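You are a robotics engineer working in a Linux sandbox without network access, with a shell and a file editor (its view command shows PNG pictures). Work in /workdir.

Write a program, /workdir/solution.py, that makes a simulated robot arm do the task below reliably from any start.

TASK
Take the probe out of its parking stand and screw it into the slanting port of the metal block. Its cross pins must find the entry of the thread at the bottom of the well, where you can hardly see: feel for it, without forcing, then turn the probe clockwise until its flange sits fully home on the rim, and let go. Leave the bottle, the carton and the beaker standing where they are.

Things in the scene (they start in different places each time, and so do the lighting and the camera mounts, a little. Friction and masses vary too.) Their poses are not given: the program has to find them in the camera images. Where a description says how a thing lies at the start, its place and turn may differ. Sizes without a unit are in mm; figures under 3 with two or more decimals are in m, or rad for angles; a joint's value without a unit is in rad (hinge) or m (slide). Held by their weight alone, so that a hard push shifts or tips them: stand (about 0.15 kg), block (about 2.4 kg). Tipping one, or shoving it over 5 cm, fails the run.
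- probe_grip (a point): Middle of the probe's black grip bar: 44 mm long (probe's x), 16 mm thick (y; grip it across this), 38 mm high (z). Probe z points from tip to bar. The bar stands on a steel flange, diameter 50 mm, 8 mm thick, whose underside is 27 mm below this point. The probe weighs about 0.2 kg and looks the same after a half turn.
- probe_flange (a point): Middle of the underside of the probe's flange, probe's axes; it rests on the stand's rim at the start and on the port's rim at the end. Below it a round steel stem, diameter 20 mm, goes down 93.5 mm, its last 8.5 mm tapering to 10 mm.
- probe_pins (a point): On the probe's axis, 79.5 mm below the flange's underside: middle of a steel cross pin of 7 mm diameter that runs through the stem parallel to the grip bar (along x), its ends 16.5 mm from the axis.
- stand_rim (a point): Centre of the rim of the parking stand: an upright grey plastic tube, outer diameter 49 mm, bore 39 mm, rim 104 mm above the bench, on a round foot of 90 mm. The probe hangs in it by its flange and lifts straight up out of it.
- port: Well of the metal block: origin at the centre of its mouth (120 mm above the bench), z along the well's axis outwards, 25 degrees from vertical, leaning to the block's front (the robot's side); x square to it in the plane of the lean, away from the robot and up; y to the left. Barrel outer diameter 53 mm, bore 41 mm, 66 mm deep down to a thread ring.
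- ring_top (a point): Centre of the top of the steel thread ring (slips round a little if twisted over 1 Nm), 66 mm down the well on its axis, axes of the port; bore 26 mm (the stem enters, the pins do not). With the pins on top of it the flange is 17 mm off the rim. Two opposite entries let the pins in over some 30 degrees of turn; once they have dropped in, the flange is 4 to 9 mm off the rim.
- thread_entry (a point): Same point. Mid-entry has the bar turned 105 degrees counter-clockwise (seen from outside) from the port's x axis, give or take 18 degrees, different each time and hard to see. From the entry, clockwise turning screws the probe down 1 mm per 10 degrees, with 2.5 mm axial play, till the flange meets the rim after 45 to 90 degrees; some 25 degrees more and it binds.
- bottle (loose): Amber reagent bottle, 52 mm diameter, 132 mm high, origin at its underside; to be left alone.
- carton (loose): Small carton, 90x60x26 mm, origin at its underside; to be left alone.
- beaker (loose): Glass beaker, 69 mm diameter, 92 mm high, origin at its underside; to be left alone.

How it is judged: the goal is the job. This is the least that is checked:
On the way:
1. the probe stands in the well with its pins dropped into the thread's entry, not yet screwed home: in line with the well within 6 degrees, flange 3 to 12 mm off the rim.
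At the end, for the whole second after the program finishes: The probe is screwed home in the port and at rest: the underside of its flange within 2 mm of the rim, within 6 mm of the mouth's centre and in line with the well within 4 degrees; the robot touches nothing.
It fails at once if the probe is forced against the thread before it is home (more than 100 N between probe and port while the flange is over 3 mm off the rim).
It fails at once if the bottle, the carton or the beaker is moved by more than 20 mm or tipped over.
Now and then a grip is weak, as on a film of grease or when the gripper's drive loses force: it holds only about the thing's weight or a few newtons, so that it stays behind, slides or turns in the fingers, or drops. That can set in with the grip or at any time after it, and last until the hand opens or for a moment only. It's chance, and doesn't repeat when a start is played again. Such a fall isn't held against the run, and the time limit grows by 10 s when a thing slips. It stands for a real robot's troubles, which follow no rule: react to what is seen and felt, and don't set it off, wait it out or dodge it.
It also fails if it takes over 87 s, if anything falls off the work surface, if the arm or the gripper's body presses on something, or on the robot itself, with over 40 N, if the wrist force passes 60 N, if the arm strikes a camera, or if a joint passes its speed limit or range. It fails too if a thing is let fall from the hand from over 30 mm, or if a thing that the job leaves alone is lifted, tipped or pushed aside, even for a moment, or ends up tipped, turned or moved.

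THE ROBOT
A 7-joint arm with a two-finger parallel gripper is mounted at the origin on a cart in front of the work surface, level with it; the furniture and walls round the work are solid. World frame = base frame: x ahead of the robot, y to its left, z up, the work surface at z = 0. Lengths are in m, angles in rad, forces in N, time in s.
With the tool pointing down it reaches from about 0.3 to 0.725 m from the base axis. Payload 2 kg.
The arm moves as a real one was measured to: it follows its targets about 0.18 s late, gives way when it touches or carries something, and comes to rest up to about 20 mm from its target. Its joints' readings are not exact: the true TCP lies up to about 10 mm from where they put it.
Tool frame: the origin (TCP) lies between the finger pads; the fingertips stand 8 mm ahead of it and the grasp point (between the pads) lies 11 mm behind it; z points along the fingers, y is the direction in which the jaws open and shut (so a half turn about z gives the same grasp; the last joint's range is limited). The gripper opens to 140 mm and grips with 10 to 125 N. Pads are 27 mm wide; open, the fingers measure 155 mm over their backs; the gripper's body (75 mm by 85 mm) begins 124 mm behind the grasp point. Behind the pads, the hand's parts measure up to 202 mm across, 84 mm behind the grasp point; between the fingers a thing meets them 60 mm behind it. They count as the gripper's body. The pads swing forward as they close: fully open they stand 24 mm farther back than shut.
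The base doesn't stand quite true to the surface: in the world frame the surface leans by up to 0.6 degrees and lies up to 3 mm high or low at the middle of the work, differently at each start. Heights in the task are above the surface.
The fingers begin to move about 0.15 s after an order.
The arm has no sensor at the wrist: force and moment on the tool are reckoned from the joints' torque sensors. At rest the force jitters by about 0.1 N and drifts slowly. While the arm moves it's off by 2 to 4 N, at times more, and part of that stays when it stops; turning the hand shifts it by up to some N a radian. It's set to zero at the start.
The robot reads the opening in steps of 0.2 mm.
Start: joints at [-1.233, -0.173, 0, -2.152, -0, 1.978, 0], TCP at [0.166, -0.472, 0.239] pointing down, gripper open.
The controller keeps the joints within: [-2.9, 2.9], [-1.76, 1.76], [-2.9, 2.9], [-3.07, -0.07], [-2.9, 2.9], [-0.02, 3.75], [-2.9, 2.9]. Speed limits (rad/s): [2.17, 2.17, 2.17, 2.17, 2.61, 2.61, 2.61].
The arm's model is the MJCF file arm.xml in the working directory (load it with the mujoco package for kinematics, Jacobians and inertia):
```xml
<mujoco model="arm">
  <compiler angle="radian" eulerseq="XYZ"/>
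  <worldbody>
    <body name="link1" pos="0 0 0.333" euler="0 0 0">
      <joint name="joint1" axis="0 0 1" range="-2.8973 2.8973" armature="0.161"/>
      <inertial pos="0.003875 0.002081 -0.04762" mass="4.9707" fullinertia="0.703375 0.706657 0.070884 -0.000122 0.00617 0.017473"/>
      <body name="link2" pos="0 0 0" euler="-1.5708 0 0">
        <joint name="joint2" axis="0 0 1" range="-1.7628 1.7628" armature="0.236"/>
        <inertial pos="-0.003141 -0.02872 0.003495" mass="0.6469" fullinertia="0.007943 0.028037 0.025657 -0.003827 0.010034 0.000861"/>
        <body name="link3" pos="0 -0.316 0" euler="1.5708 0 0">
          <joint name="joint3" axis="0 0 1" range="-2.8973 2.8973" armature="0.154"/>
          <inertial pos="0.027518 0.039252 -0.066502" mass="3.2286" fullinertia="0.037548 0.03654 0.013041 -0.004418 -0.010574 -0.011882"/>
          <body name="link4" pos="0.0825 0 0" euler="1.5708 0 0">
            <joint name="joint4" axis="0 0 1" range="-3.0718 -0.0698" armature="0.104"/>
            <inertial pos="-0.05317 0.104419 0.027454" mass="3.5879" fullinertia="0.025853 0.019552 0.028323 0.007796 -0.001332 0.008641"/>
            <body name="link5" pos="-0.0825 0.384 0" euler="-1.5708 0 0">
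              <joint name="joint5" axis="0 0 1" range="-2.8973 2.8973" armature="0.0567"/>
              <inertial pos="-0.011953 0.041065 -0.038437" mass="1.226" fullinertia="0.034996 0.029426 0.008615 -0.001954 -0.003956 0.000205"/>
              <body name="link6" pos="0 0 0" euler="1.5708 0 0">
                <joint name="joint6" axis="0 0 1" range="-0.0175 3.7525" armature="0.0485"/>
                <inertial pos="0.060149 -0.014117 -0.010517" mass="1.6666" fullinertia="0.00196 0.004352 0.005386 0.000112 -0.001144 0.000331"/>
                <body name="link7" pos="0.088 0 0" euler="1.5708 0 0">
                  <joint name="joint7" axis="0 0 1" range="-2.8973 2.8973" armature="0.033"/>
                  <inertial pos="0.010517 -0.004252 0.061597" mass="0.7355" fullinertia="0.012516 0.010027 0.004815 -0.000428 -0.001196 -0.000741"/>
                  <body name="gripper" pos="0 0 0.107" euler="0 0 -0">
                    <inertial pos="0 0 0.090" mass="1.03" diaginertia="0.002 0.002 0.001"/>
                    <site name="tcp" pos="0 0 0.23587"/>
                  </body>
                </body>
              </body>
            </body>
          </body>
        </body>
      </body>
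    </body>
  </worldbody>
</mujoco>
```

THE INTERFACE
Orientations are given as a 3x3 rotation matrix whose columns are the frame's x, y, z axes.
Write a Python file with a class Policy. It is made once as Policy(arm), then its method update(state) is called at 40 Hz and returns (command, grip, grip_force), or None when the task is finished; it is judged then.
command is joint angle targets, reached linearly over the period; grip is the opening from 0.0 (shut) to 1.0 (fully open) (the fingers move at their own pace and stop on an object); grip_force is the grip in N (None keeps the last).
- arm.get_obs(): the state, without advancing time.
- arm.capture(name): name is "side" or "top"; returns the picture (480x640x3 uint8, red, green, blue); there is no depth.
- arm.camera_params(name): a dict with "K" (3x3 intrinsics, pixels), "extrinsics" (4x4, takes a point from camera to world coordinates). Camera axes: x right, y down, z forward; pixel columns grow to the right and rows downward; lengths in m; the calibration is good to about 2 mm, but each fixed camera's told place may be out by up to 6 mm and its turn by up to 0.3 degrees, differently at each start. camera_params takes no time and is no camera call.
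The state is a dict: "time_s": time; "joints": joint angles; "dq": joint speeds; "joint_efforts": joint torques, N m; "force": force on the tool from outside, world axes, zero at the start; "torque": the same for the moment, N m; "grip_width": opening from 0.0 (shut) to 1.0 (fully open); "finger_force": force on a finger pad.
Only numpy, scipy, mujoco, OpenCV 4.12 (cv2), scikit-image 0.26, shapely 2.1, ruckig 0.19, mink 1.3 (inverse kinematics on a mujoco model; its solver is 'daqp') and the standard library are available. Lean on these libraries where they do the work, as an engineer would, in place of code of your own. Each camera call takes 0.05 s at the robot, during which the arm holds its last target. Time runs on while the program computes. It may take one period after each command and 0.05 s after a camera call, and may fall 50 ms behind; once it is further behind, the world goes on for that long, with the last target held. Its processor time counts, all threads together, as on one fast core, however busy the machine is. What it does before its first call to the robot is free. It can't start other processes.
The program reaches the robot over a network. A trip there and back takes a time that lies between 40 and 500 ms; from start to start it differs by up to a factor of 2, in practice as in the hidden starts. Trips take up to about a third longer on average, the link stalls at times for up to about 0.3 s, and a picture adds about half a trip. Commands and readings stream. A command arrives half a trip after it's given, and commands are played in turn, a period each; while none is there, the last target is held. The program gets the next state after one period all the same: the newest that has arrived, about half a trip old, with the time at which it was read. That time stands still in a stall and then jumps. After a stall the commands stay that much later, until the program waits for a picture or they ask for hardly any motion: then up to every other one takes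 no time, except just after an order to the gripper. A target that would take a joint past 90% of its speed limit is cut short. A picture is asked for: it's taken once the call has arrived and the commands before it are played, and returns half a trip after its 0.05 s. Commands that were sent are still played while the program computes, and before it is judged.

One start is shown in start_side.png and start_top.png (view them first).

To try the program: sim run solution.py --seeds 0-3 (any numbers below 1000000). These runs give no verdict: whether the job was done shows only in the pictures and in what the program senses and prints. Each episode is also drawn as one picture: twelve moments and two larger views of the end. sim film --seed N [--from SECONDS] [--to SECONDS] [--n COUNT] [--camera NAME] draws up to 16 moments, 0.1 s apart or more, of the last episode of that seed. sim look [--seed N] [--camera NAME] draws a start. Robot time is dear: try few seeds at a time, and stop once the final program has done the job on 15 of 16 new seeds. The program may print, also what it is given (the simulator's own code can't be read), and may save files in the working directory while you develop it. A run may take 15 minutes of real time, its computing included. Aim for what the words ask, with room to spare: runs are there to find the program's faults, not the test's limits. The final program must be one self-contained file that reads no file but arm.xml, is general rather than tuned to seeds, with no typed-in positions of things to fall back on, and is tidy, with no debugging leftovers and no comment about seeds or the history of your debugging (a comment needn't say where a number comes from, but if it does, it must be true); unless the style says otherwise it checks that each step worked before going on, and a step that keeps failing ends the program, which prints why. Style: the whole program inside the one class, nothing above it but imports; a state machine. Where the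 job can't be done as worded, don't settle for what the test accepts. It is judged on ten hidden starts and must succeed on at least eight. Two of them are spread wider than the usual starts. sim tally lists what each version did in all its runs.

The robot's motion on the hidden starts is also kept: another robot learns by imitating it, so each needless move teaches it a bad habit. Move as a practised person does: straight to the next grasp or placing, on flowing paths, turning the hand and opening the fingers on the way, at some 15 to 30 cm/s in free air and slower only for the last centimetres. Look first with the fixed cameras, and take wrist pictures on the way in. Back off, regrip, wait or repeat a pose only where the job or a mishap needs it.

View /workdir/start_side.png

View /workdir/start_top.png

```bash
cd /workdir; ls -la; sim --help; sim run --help; sim look --help; sim film --help; nproc; python -V
```

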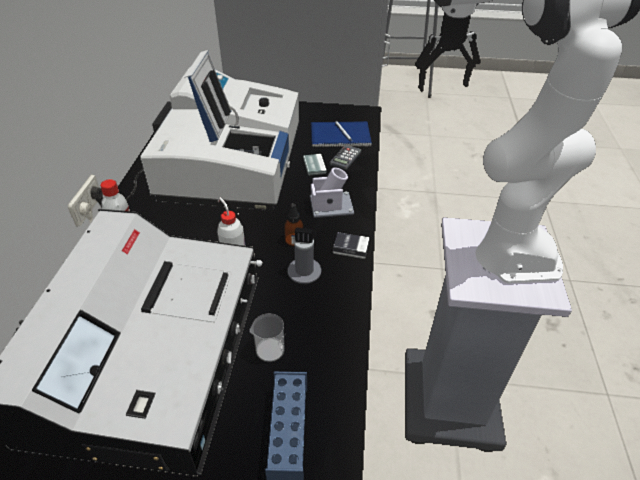

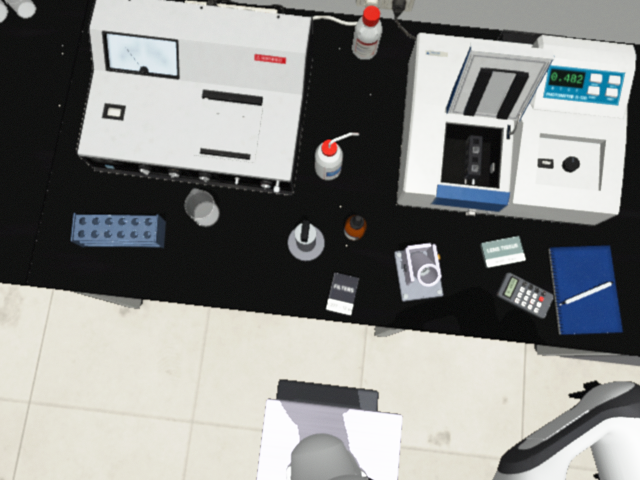

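```text
total 864
drwxr-xr-x  3 agent agent   4096 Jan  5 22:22 .
drwxr-xr-x 23 root  root    4096 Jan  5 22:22 ..
-rw-r--r--  1 agent agent   2534 Jan  1  1970 arm.xml
drwxr-xr-x  2 agent agent   4096 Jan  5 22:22 pics
-rw-r--r--  1 agent agent 456106 Jan  1  1970 start_side.png
-rw-r--r--  1 agent agent 405958 Jan  1  1970 start_top.png
usage: sim [-h] {run,look,film,tally} ...

positional arguments:
  {run,look,film,tally}

options:
  -h, --help            show this help message and exit
usage: sim run [-h] [--seeds SEEDS] [--film] program

positional arguments:
  program

options:
  -h, --help     show this help message and exit
  --seeds SEEDS
  --film
usage: sim look [-h] [--seed SEED] [--camera CAMERA]

options:
  -h, --help       show this help message and exit
  --seed SEED
  --camera CAMERA
usage: sim film [-h] [--seed SEED] [--from START] [--to STOP] [--n N]
                [--camera CAMERA]

options:
  -h, --help       show this help message and exit
  --seed SEED
  --from START
  --to STOP
  --n N
  --camera CAMERA
4
Python 3.13.15
```

```bash
cd /workdir; mkdir -p data; cat > grab.py <<'E'
import numpy as np, pickle, time, hashlib
class Policy:
    def __init__(s, arm):
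        s.arm=arm
    def update(s, st):
        d={}
        for n in ('side','top'):
            d[n]=s.arm.capture(n); d[n+'_p']=s.arm.camera_params(n)
            print(s.arm.get_obs()['time_s'])
        d['top2']=s.arm.capture('top')
        h=hashlib.md5(np.array(d['top_p']['extrinsics']).tobytes()).hexdigest()[:6]
        pickle.dump(d,open(f'data/{h}.pkl','wb'))
        print('ID',h); print(d['side_p'],d['top_p'],st)
        return None
E
time sim run grab.py --seeds 0-1; sim look --seed 2; ls pics data
```

```text
seed 0: ran (2.62 s)
  peaks (forces smoothed over 0.04 s; joint_speed as a share of its limit): {'wrist_N': 0.05, 'joint_speed': 0.0}
  printed:
    0.2667
    0.75
    ID 16342c
    {'K': array([[507.08885704,   0.        , 316.27044889],
           [  0.        , 507.08885704, 235.80834172],
           [  0.        ,   0.        ,   1.        ]]), 'extrinsics': array([[-0.99163694, -0.07854404,  0.10240609,  0.36855382],
           [-0.12866485,  0.66360986, -0.736931  ,  1.03624999],
           [-0.01007615, -0.74394407, -0.66816592,  0.99158181],
           [ 0.        ,  0.        ,  0.        ,  1.        ]])} {'K': array([[574.71452182,   0.        , 316.58035501],
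           [  0.        , 574.71452182, 235.64773138],
           [  0.        ,   0.        ,   1.        ]]), 'extrinsics': array([[ 0.00257531, -0.98130059,  0.19246434,  0.27178051],
           [-0.99999178, -0.00192459,  0.00356786,  0.08136971],
           [-0.00313073, -0.19247195, -0.98129748,  1.3947973 ],
           [ 0.        ,  0.        ,  0.        ,  1.        ]])} {'time_s': 0.0, 'joints': array([-1.23302099e+00, -1.68980801e-01,  4.07709684e-05, -2.15159007e+00,
           -1.46345234e-07,  1.97849871e+00,  4.00745019e-05]), 'dq': array([-0.00068366, -0.00053375, -0.00037203, -0.00039555,  0.00044458,
            0.00109726,  0.00012416]), 'joint_efforts': array([ -0.08629439, -26.2275044 ,  -0.21870941,  24.30064829,
             0.65294267,   2.67299037,  -0.04275631]), 'force': array([0., 0., 0.]), 'torque': array([-0.00308264, -0.00199397, -0.00463678]), 'finger_force': 0.0, 'grip_width': 0.9995142857142856}
seed 1: ran (2.87 s)
  peaks (forces smoothed over 0.04 s; joint_speed as a share of its limit): {'wrist_N': 0.05, 'joint_speed': 0.0}
  printed:
    0.3583
    0.8583
    ID ce4463
    {'K': array([[507.08885704,   0.        , 316.27044889],
           [  0.        , 507.08885704, 235.80834172],
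           [  0.        ,   0.        ,   1.        ]]), 'extrinsics': array([[-0.99384007, -0.07671841,  0.07997625,  0.39430657],
           [-0.11078937,  0.66979072, -0.73423845,  1.04729783],
           [ 0.00276226, -0.73857611, -0.67416444,  1.00705524],
           [ 0.        ,  0.        ,  0.        ,  1.        ]])} {'K': array([[574.71452182,   0.        , 316.58035501],
           [  0.        , 574.71452182, 235.64773138],
           [  0.        ,   0.        ,   1.        ]]), 'extrinsics': array([[-0.01901597, -0.98687704,  0.16034994,  0.28281158],
           [-0.99981024,  0.01809158, -0.00722291,  0.07920253],
           [ 0.00422714, -0.16045686, -0.9870338 ,  1.38934729],
           [ 0.        ,  0.        ,  0.        ,  1.        ]])} {'time_s': 0.0, 'joints': array([-1.23299563e+00, -1.68963975e-01,  4.76870461e-06, -2.15161727e+00,
            7.19437085e-06,  1.97856536e+00, -1.07323176e-05]), 'dq': array([-0.00048021,  0.00028442,  0.00125782,  0.00049037,  0.0003489 ,
            0.00068116,  0.00056863]), 'joint_efforts': array([  0.17430787, -26.27072831,   0.09815579,  24.33615895,
             0.70143113,   2.68201679,  -0.04428503]), 'force': array([0., 0., 0.]), 'torque': array([ 0.00457563, -0.01046882,  0.00309731]), 'finger_force': 0.0, 'grip_width': 0.9995142857142856}
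2 run
picture: /workdir/pics/look_1.png
data:
16342c.pkl
ce4463.pkl

pics:
look_1.png

real	0m6.103s
user	0m0.023s
sys	0m0.004s
```

```bash
cd /workdir; mv data/16342c.pkl data/s0.pkl; mv data/ce4463.pkl data/s1.pkl; sim run grab.py --seeds 2-15 > grab.log; python - <<'E'
import re,os
t=open('grab.log').read()
for s,h in re.findall(r'seed (\d+):.*?ID (\w+)',t,re.S): os.rename(f'data/{h}.pkl',f'data/s{s}.pkl')
import pickle,cv2,numpy as np
T=[];S=[]
for i in range(16):
    d=pickle.load(open(f'data/s{i}.pkl','rb'))
    T.append(d['top'][110:370,140:540]);S.append(d['side'][100:360,150:450])
g=lambda L:np.vstack([np.hstack(L[i*4:i*4+4]) for i in range(4)])[...,::-1]
cv2.imwrite('pics/T.png',g(T));cv2.imwrite('pics/S.png',g(S))
E
```

View /workdir/pics/T.png

View /workdir/pics/S.png

View /workdir/pics/look_1.png

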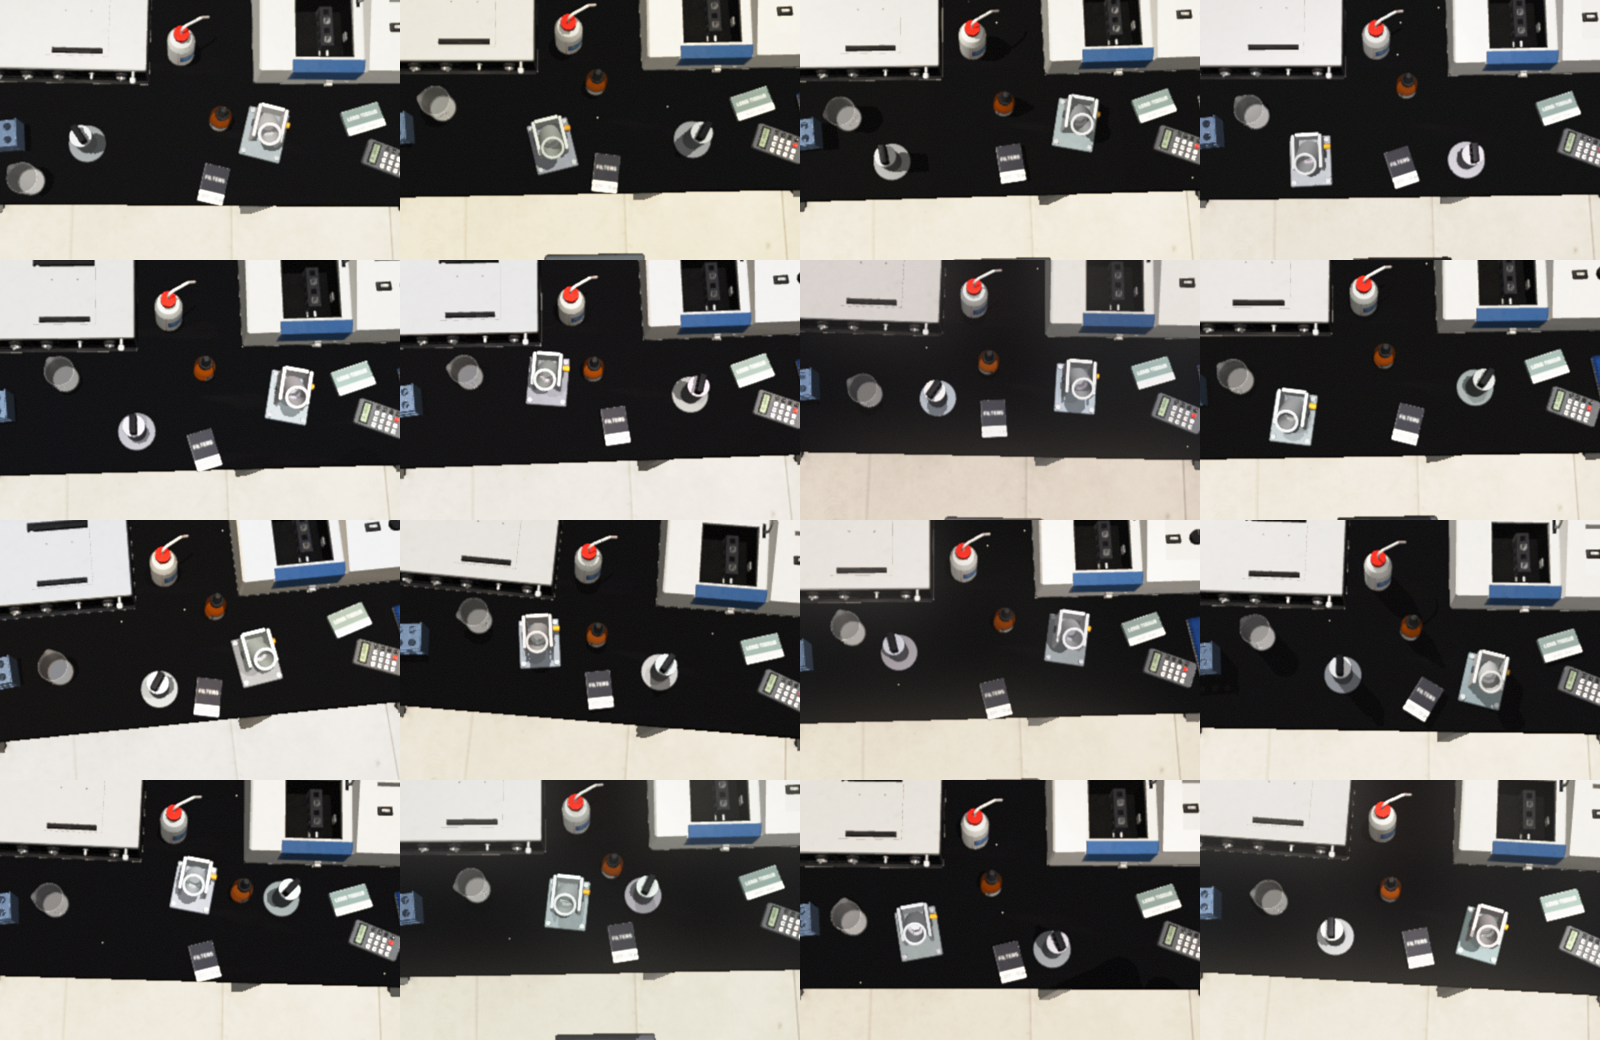

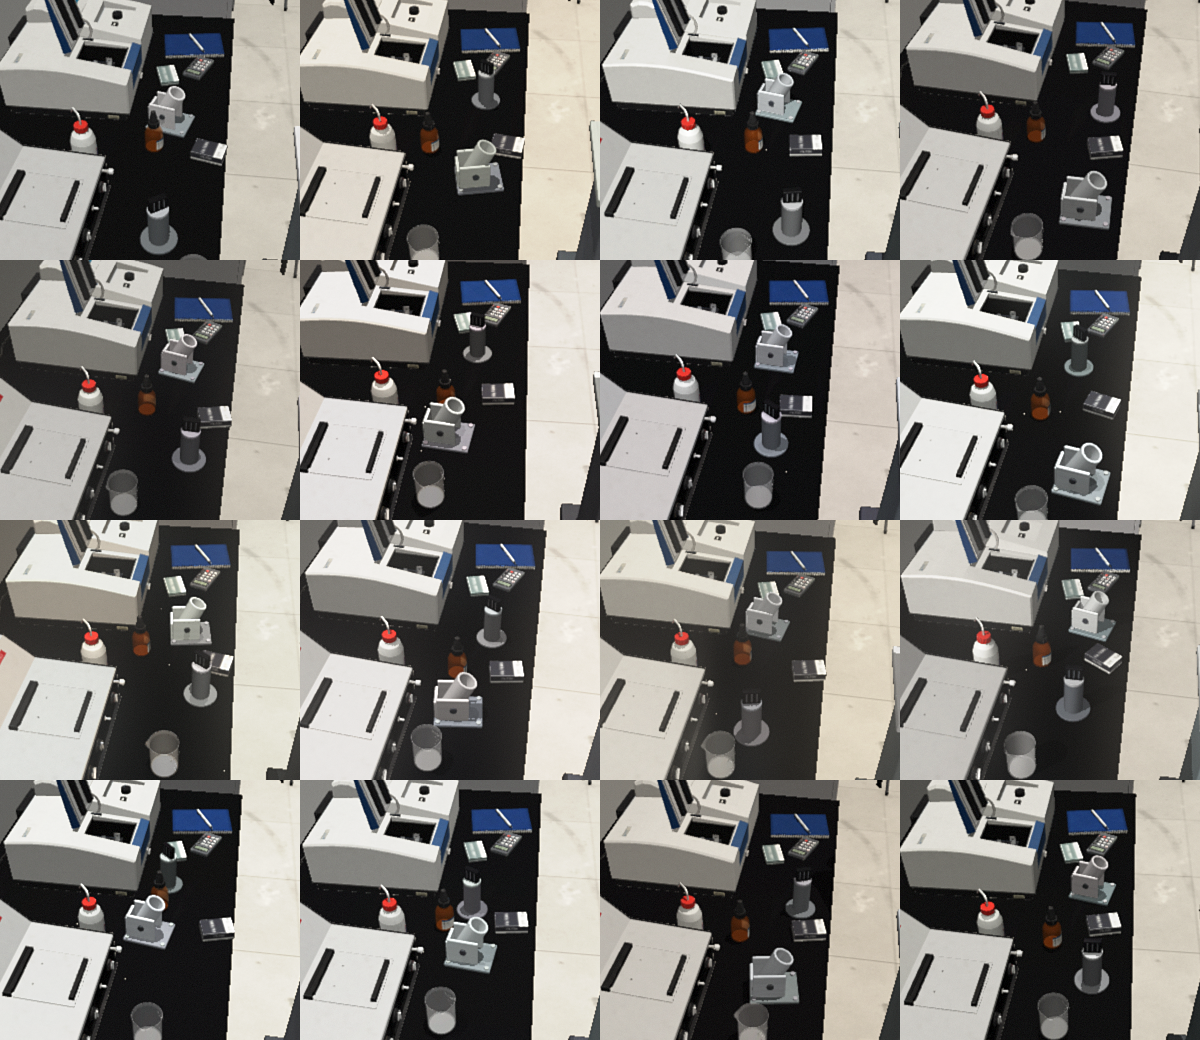

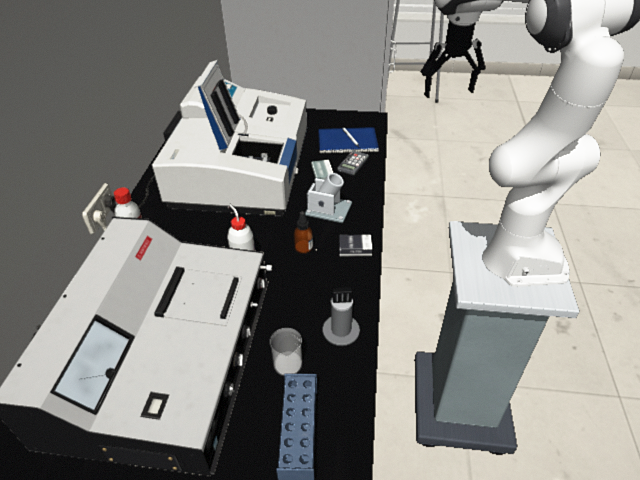

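```bash
cd /workdir; cat > crops.py <<'E'
import pickle,cv2,numpy as np
B=[(266,132),(552,143),(1076,122),(1310,160),(290,394),(548,378),(1076,386),(1294,416),(257,657),(540,640),(1068,637),(1485,679),(194,884),(567,902),(918,931),(1483,933)]
S=[(86,143),(693,139),(891,161),(1467,159),(136,431),(690,394),(937,398),(1476,386),(159,689),(659,672),(898,652),(1342,674),(282,897),(643,894),(1052,949),(1335,936)]
def bp(p,uv,z):
    r=p['extrinsics'][:3,:3]@np.linalg.solve(p['K'],[*uv,1]);o=p['extrinsics'][:3,3];return o+r*(z-o[2])/r[2]
def pr(p,X):
    c=(X-p['extrinsics'][:3,3])@p['extrinsics'][:3,:3];u=c@p['K'].T;return u[...,:2]/u[...,2:]
def guess(L,i,d): return bp(d['top_p'],(L[i][0]%400+140,L[i][1]%260+110),0.04)
if __name__=='__main__':
  for nm,L in(('B',B),('S',S)):
    o=[]
    for i in (0,1,3,7,9,14):
        d=pickle.load(open(f'data/s{i}.pkl','rb'));X=guess(L,i,d);X[2]=.06
        for c in('top','side'):
            u,v=pr(d[c+'_p'],X).astype(int)
            o.append(cv2.resize(d[c][v-38:v+38,u-38:u+38],None,fx=6,fy=6,interpolation=cv2.INTER_CUBIC))
    cv2.imwrite(f'pics/{nm}z.png',np.vstack([np.hstack(o[i*4:i*4+4]) for i in range(3)])[...,::-1])
  for i in range(16):
    d=pickle.load(open(f'data/s{i}.pkl','rb'));print(i,guess(B,i,d).round(3),guess(S,i,d).round(3),np.std(d['top'].astype(float)-d['top2']))
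E
python crops.py
```

View /workdir/pics/Bz.png

View /workdir/pics/Sz.png

```text
0 [ 0.522 -0.128  0.04 ] [0.495 0.303 0.04 ] 1.4468898252317566
1 [0.461 0.128 0.04 ] [ 0.465 -0.206  0.04 ] 1.523259757550013
2 [ 0.522 -0.168  0.04 ] [0.44  0.283 0.04 ] 1.4885088389422423
3 [0.435 0.235 0.04 ] [ 0.432 -0.141  0.04 ] 1.49025455425394
4 [ 0.512 -0.206  0.04 ] [0.435 0.163 0.04 ] 1.4742732985678126
5 [0.55 0.14 0.04] [ 0.496 -0.204  0.04 ] 1.4530136593511138
6 [ 0.519 -0.177  0.04 ] [0.481 0.16  0.04 ] 1.4814780679115511
7 [0.443 0.245 0.04 ] [ 0.51  -0.187  0.04 ] 1.487188633784212
8 [ 0.483 -0.128  0.04 ] [0.43  0.115 0.04 ] 1.4498038647914633
9 [0.537 0.181 0.04 ] [ 0.481 -0.113  0.04 ] 1.5424572460495367
10 [ 0.537 -0.172  0.04 ] [0.511 0.245 0.04 ] 1.4717415115895034
11 [ 0.46  -0.181  0.04 ] [0.466 0.157 0.04 ] 1.5130863379623622
12 [0.582 0.027 0.04 ] [ 0.554 -0.19   0.04 ] 1.5250475683705007
13 [0.52  0.105 0.04 ] [ 0.535 -0.077  0.04 ] 1.3639323180808132
14 [0.477 0.219 0.04 ] [ 0.435 -0.098  0.04 ] 1.5725512615494786
15 [ 0.472 -0.172  0.04 ] [0.445 0.176 0.04 ] 1.3125896917892952
```

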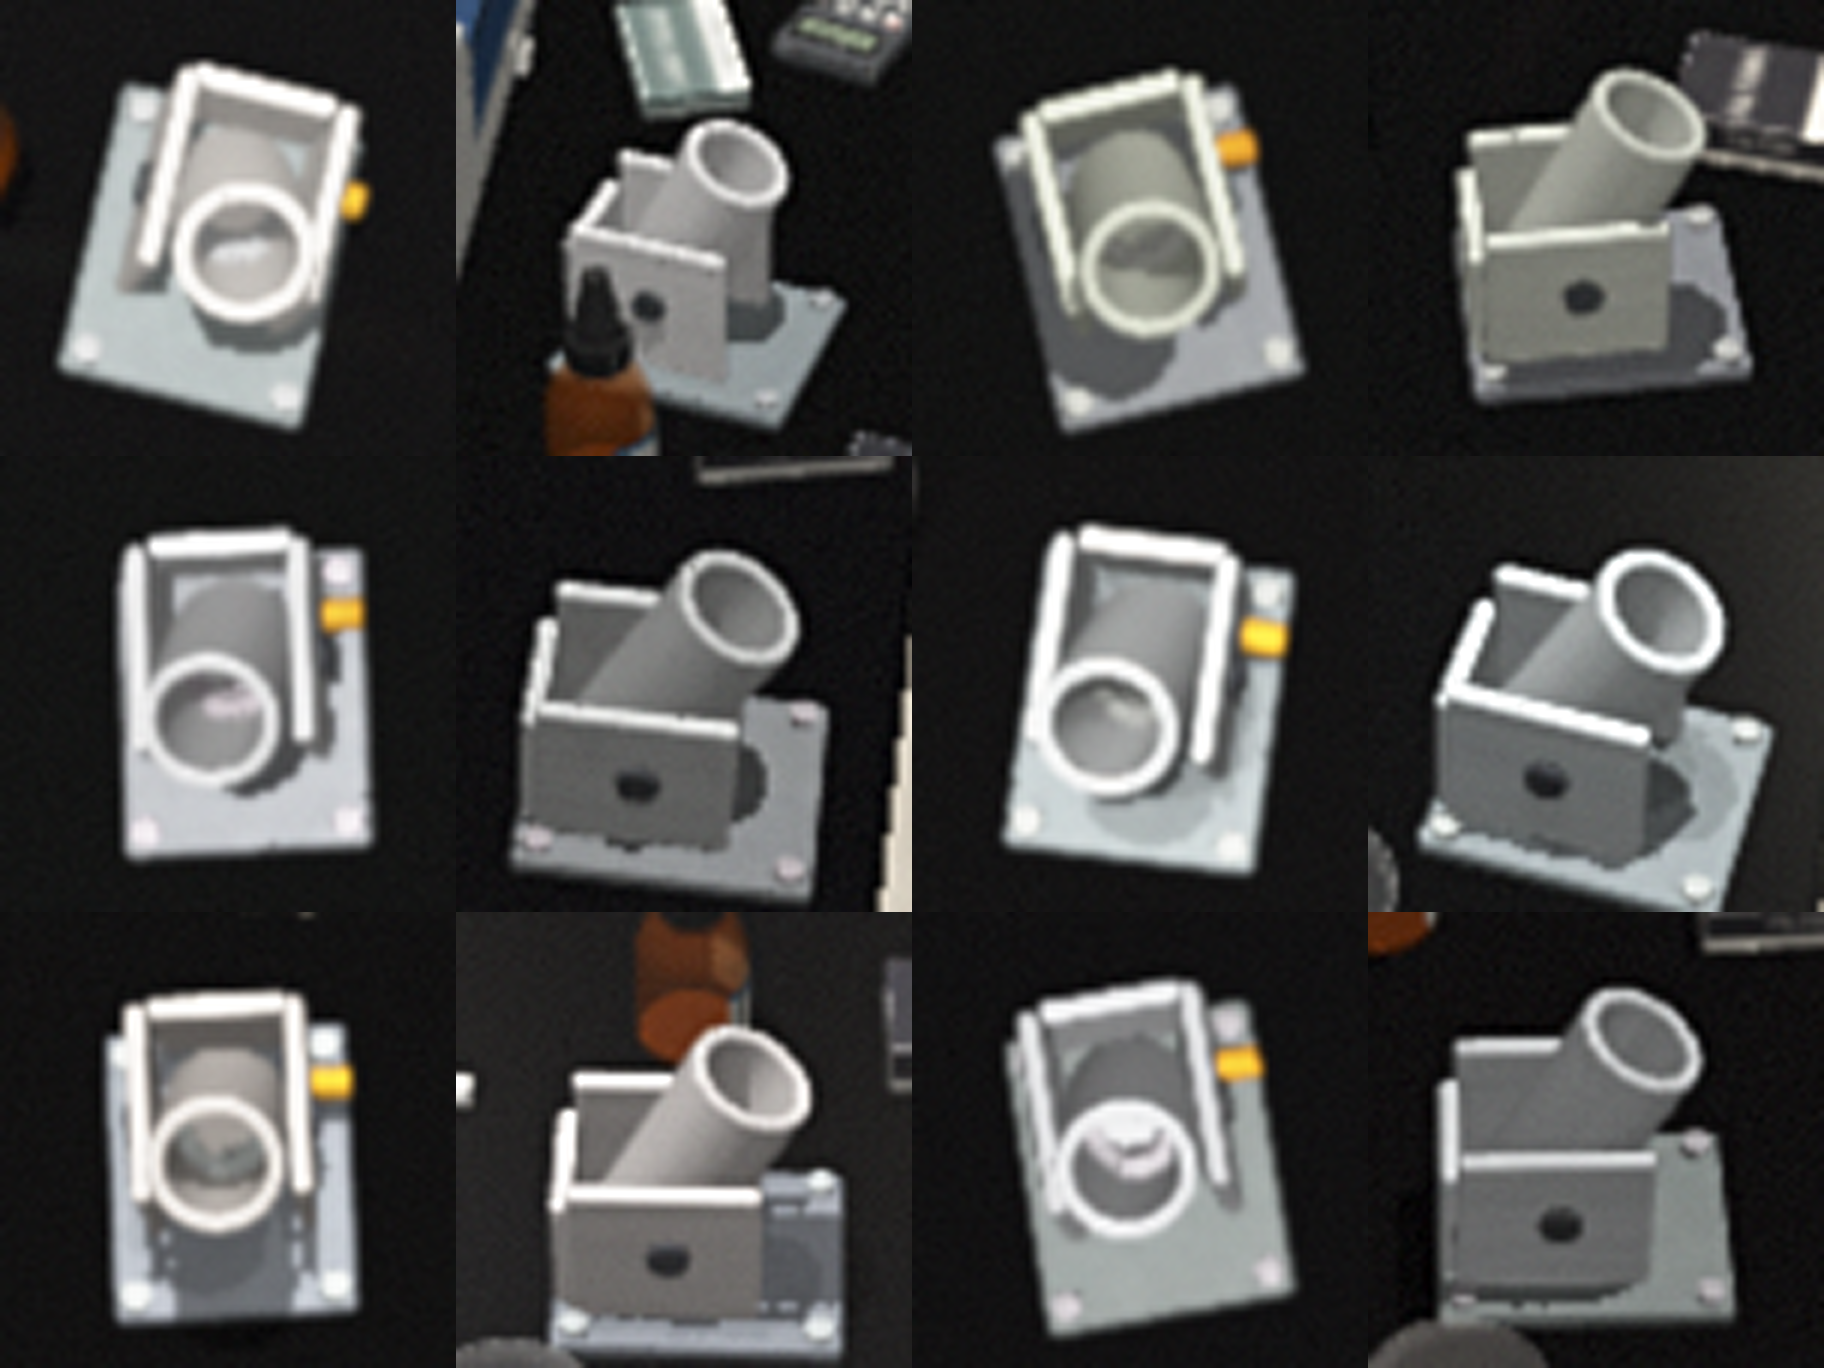

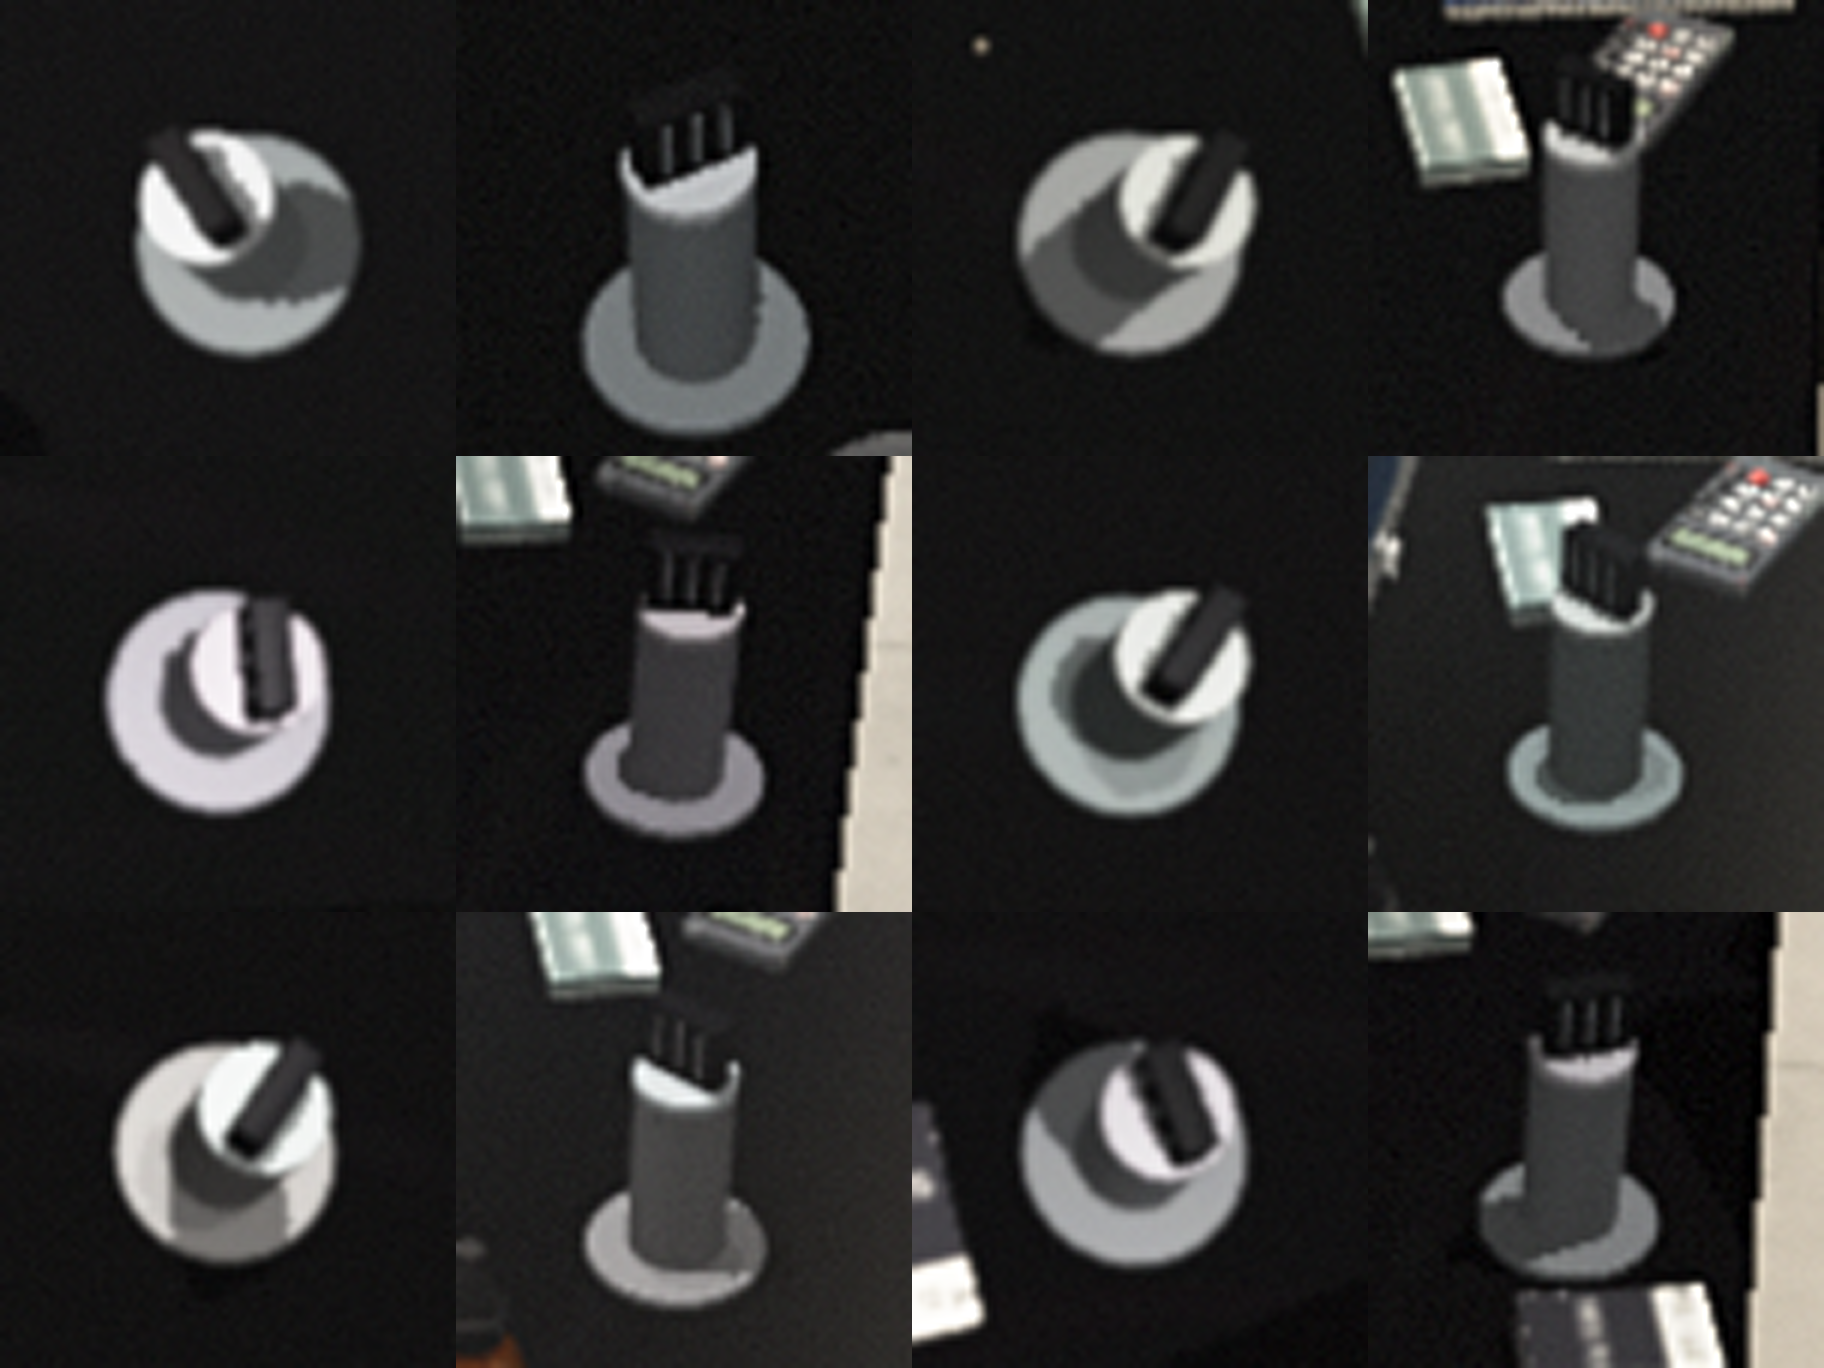

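```bash
cd /workdir; cat > geo.py <<'E'
from crops import *
from scipy.optimize import least_squares
# hand-picked corresponding points in the zoomed mosaic: (seed, tile origin top, tile origin side)
def px(i,c,xy,org):
    d=pickle.load(open(f'data/s{i}.pkl','rb'));X=guess(B,i,d);X[2]=.06
    u,v=pr(d[c+'_p'],X).astype(int)
    return d[c+'_p'],np.array([u-38+(xy[0]-org[0]+.5)/6-.5,v-38+(xy[1]-org[1]+.5)/6-.5])
for i,ot,os_,P in [(3,(0,456),(456,456),dict(m=((212,719),(738,607)),fl=((127,858),(812,888)),fr=((373,842),(829,705)),wlf=((139,748),(738,731)),wlb=((134,547),(537,711)),wrb=((298,538),(558,591)),bl=((150,547),(531,718)),br=((291,540),(547,622)))),
  (7,(912,456),(1368,456),dict(m=((1109,726),(1660,611)),fl=((1004,843),(1718,908)),fr=((1254,874),(1772,728)),wlf=((1036,740),(1648,738)),wlb=((1062,535),(1452,690)),wrb=((1228,556),(1498,574)),bl=((1082,536),(1446,697)),br=((1224,554),(1486,604))))]:
    R={}
    for k,(a,b) in P.items():
        pa,ua=px(i,'top',a,ot);pb,ub=px(i,'side',b,os_)
        r=least_squares(lambda X:np.r_[pr(pa,X)-ua,pr(pb,X)-ub],[.5,0,.05]);R[k]=r.x
    y=R['fl']-R['fr'];y[2]=0;y/=np.linalg.norm(y);x=np.cross(y,[0,0,1])
    print(R['m'])
    for k in R: d=R[k]-R['m'];print(k,np.round([d@x*1e3,d@y*1e3,d[2]*1e3+120],1))
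E
python geo.py
```

```text
[0.4174452  0.23687665 0.11467641]
m [  0.   0. 120.]
fl [-40.1  49.8  13.1]
fr [-40.1 -49.7   9.7]
wlf [-4.8 33.  85. ]
wlb [74.3 32.6 83.9]
wrb [ 74.1 -31.6  83.8]
bl [76.5 27.9 73.4]
br [ 77.1 -27.3  68.8]
[0.42287638 0.25201244 0.11844985]
m [  0.   0. 120.]
fl [-40.3  50.7  16.1]
fr [-40.3 -48.2   8.3]
wlf [-4.9 32.1 84.4]
wlb [73.1 32.9 86.6]
wrb [ 73.1 -30.7  84.6]
bl [76.4 27.4 74.6]
br [ 76.5 -27.1  69.3]
```

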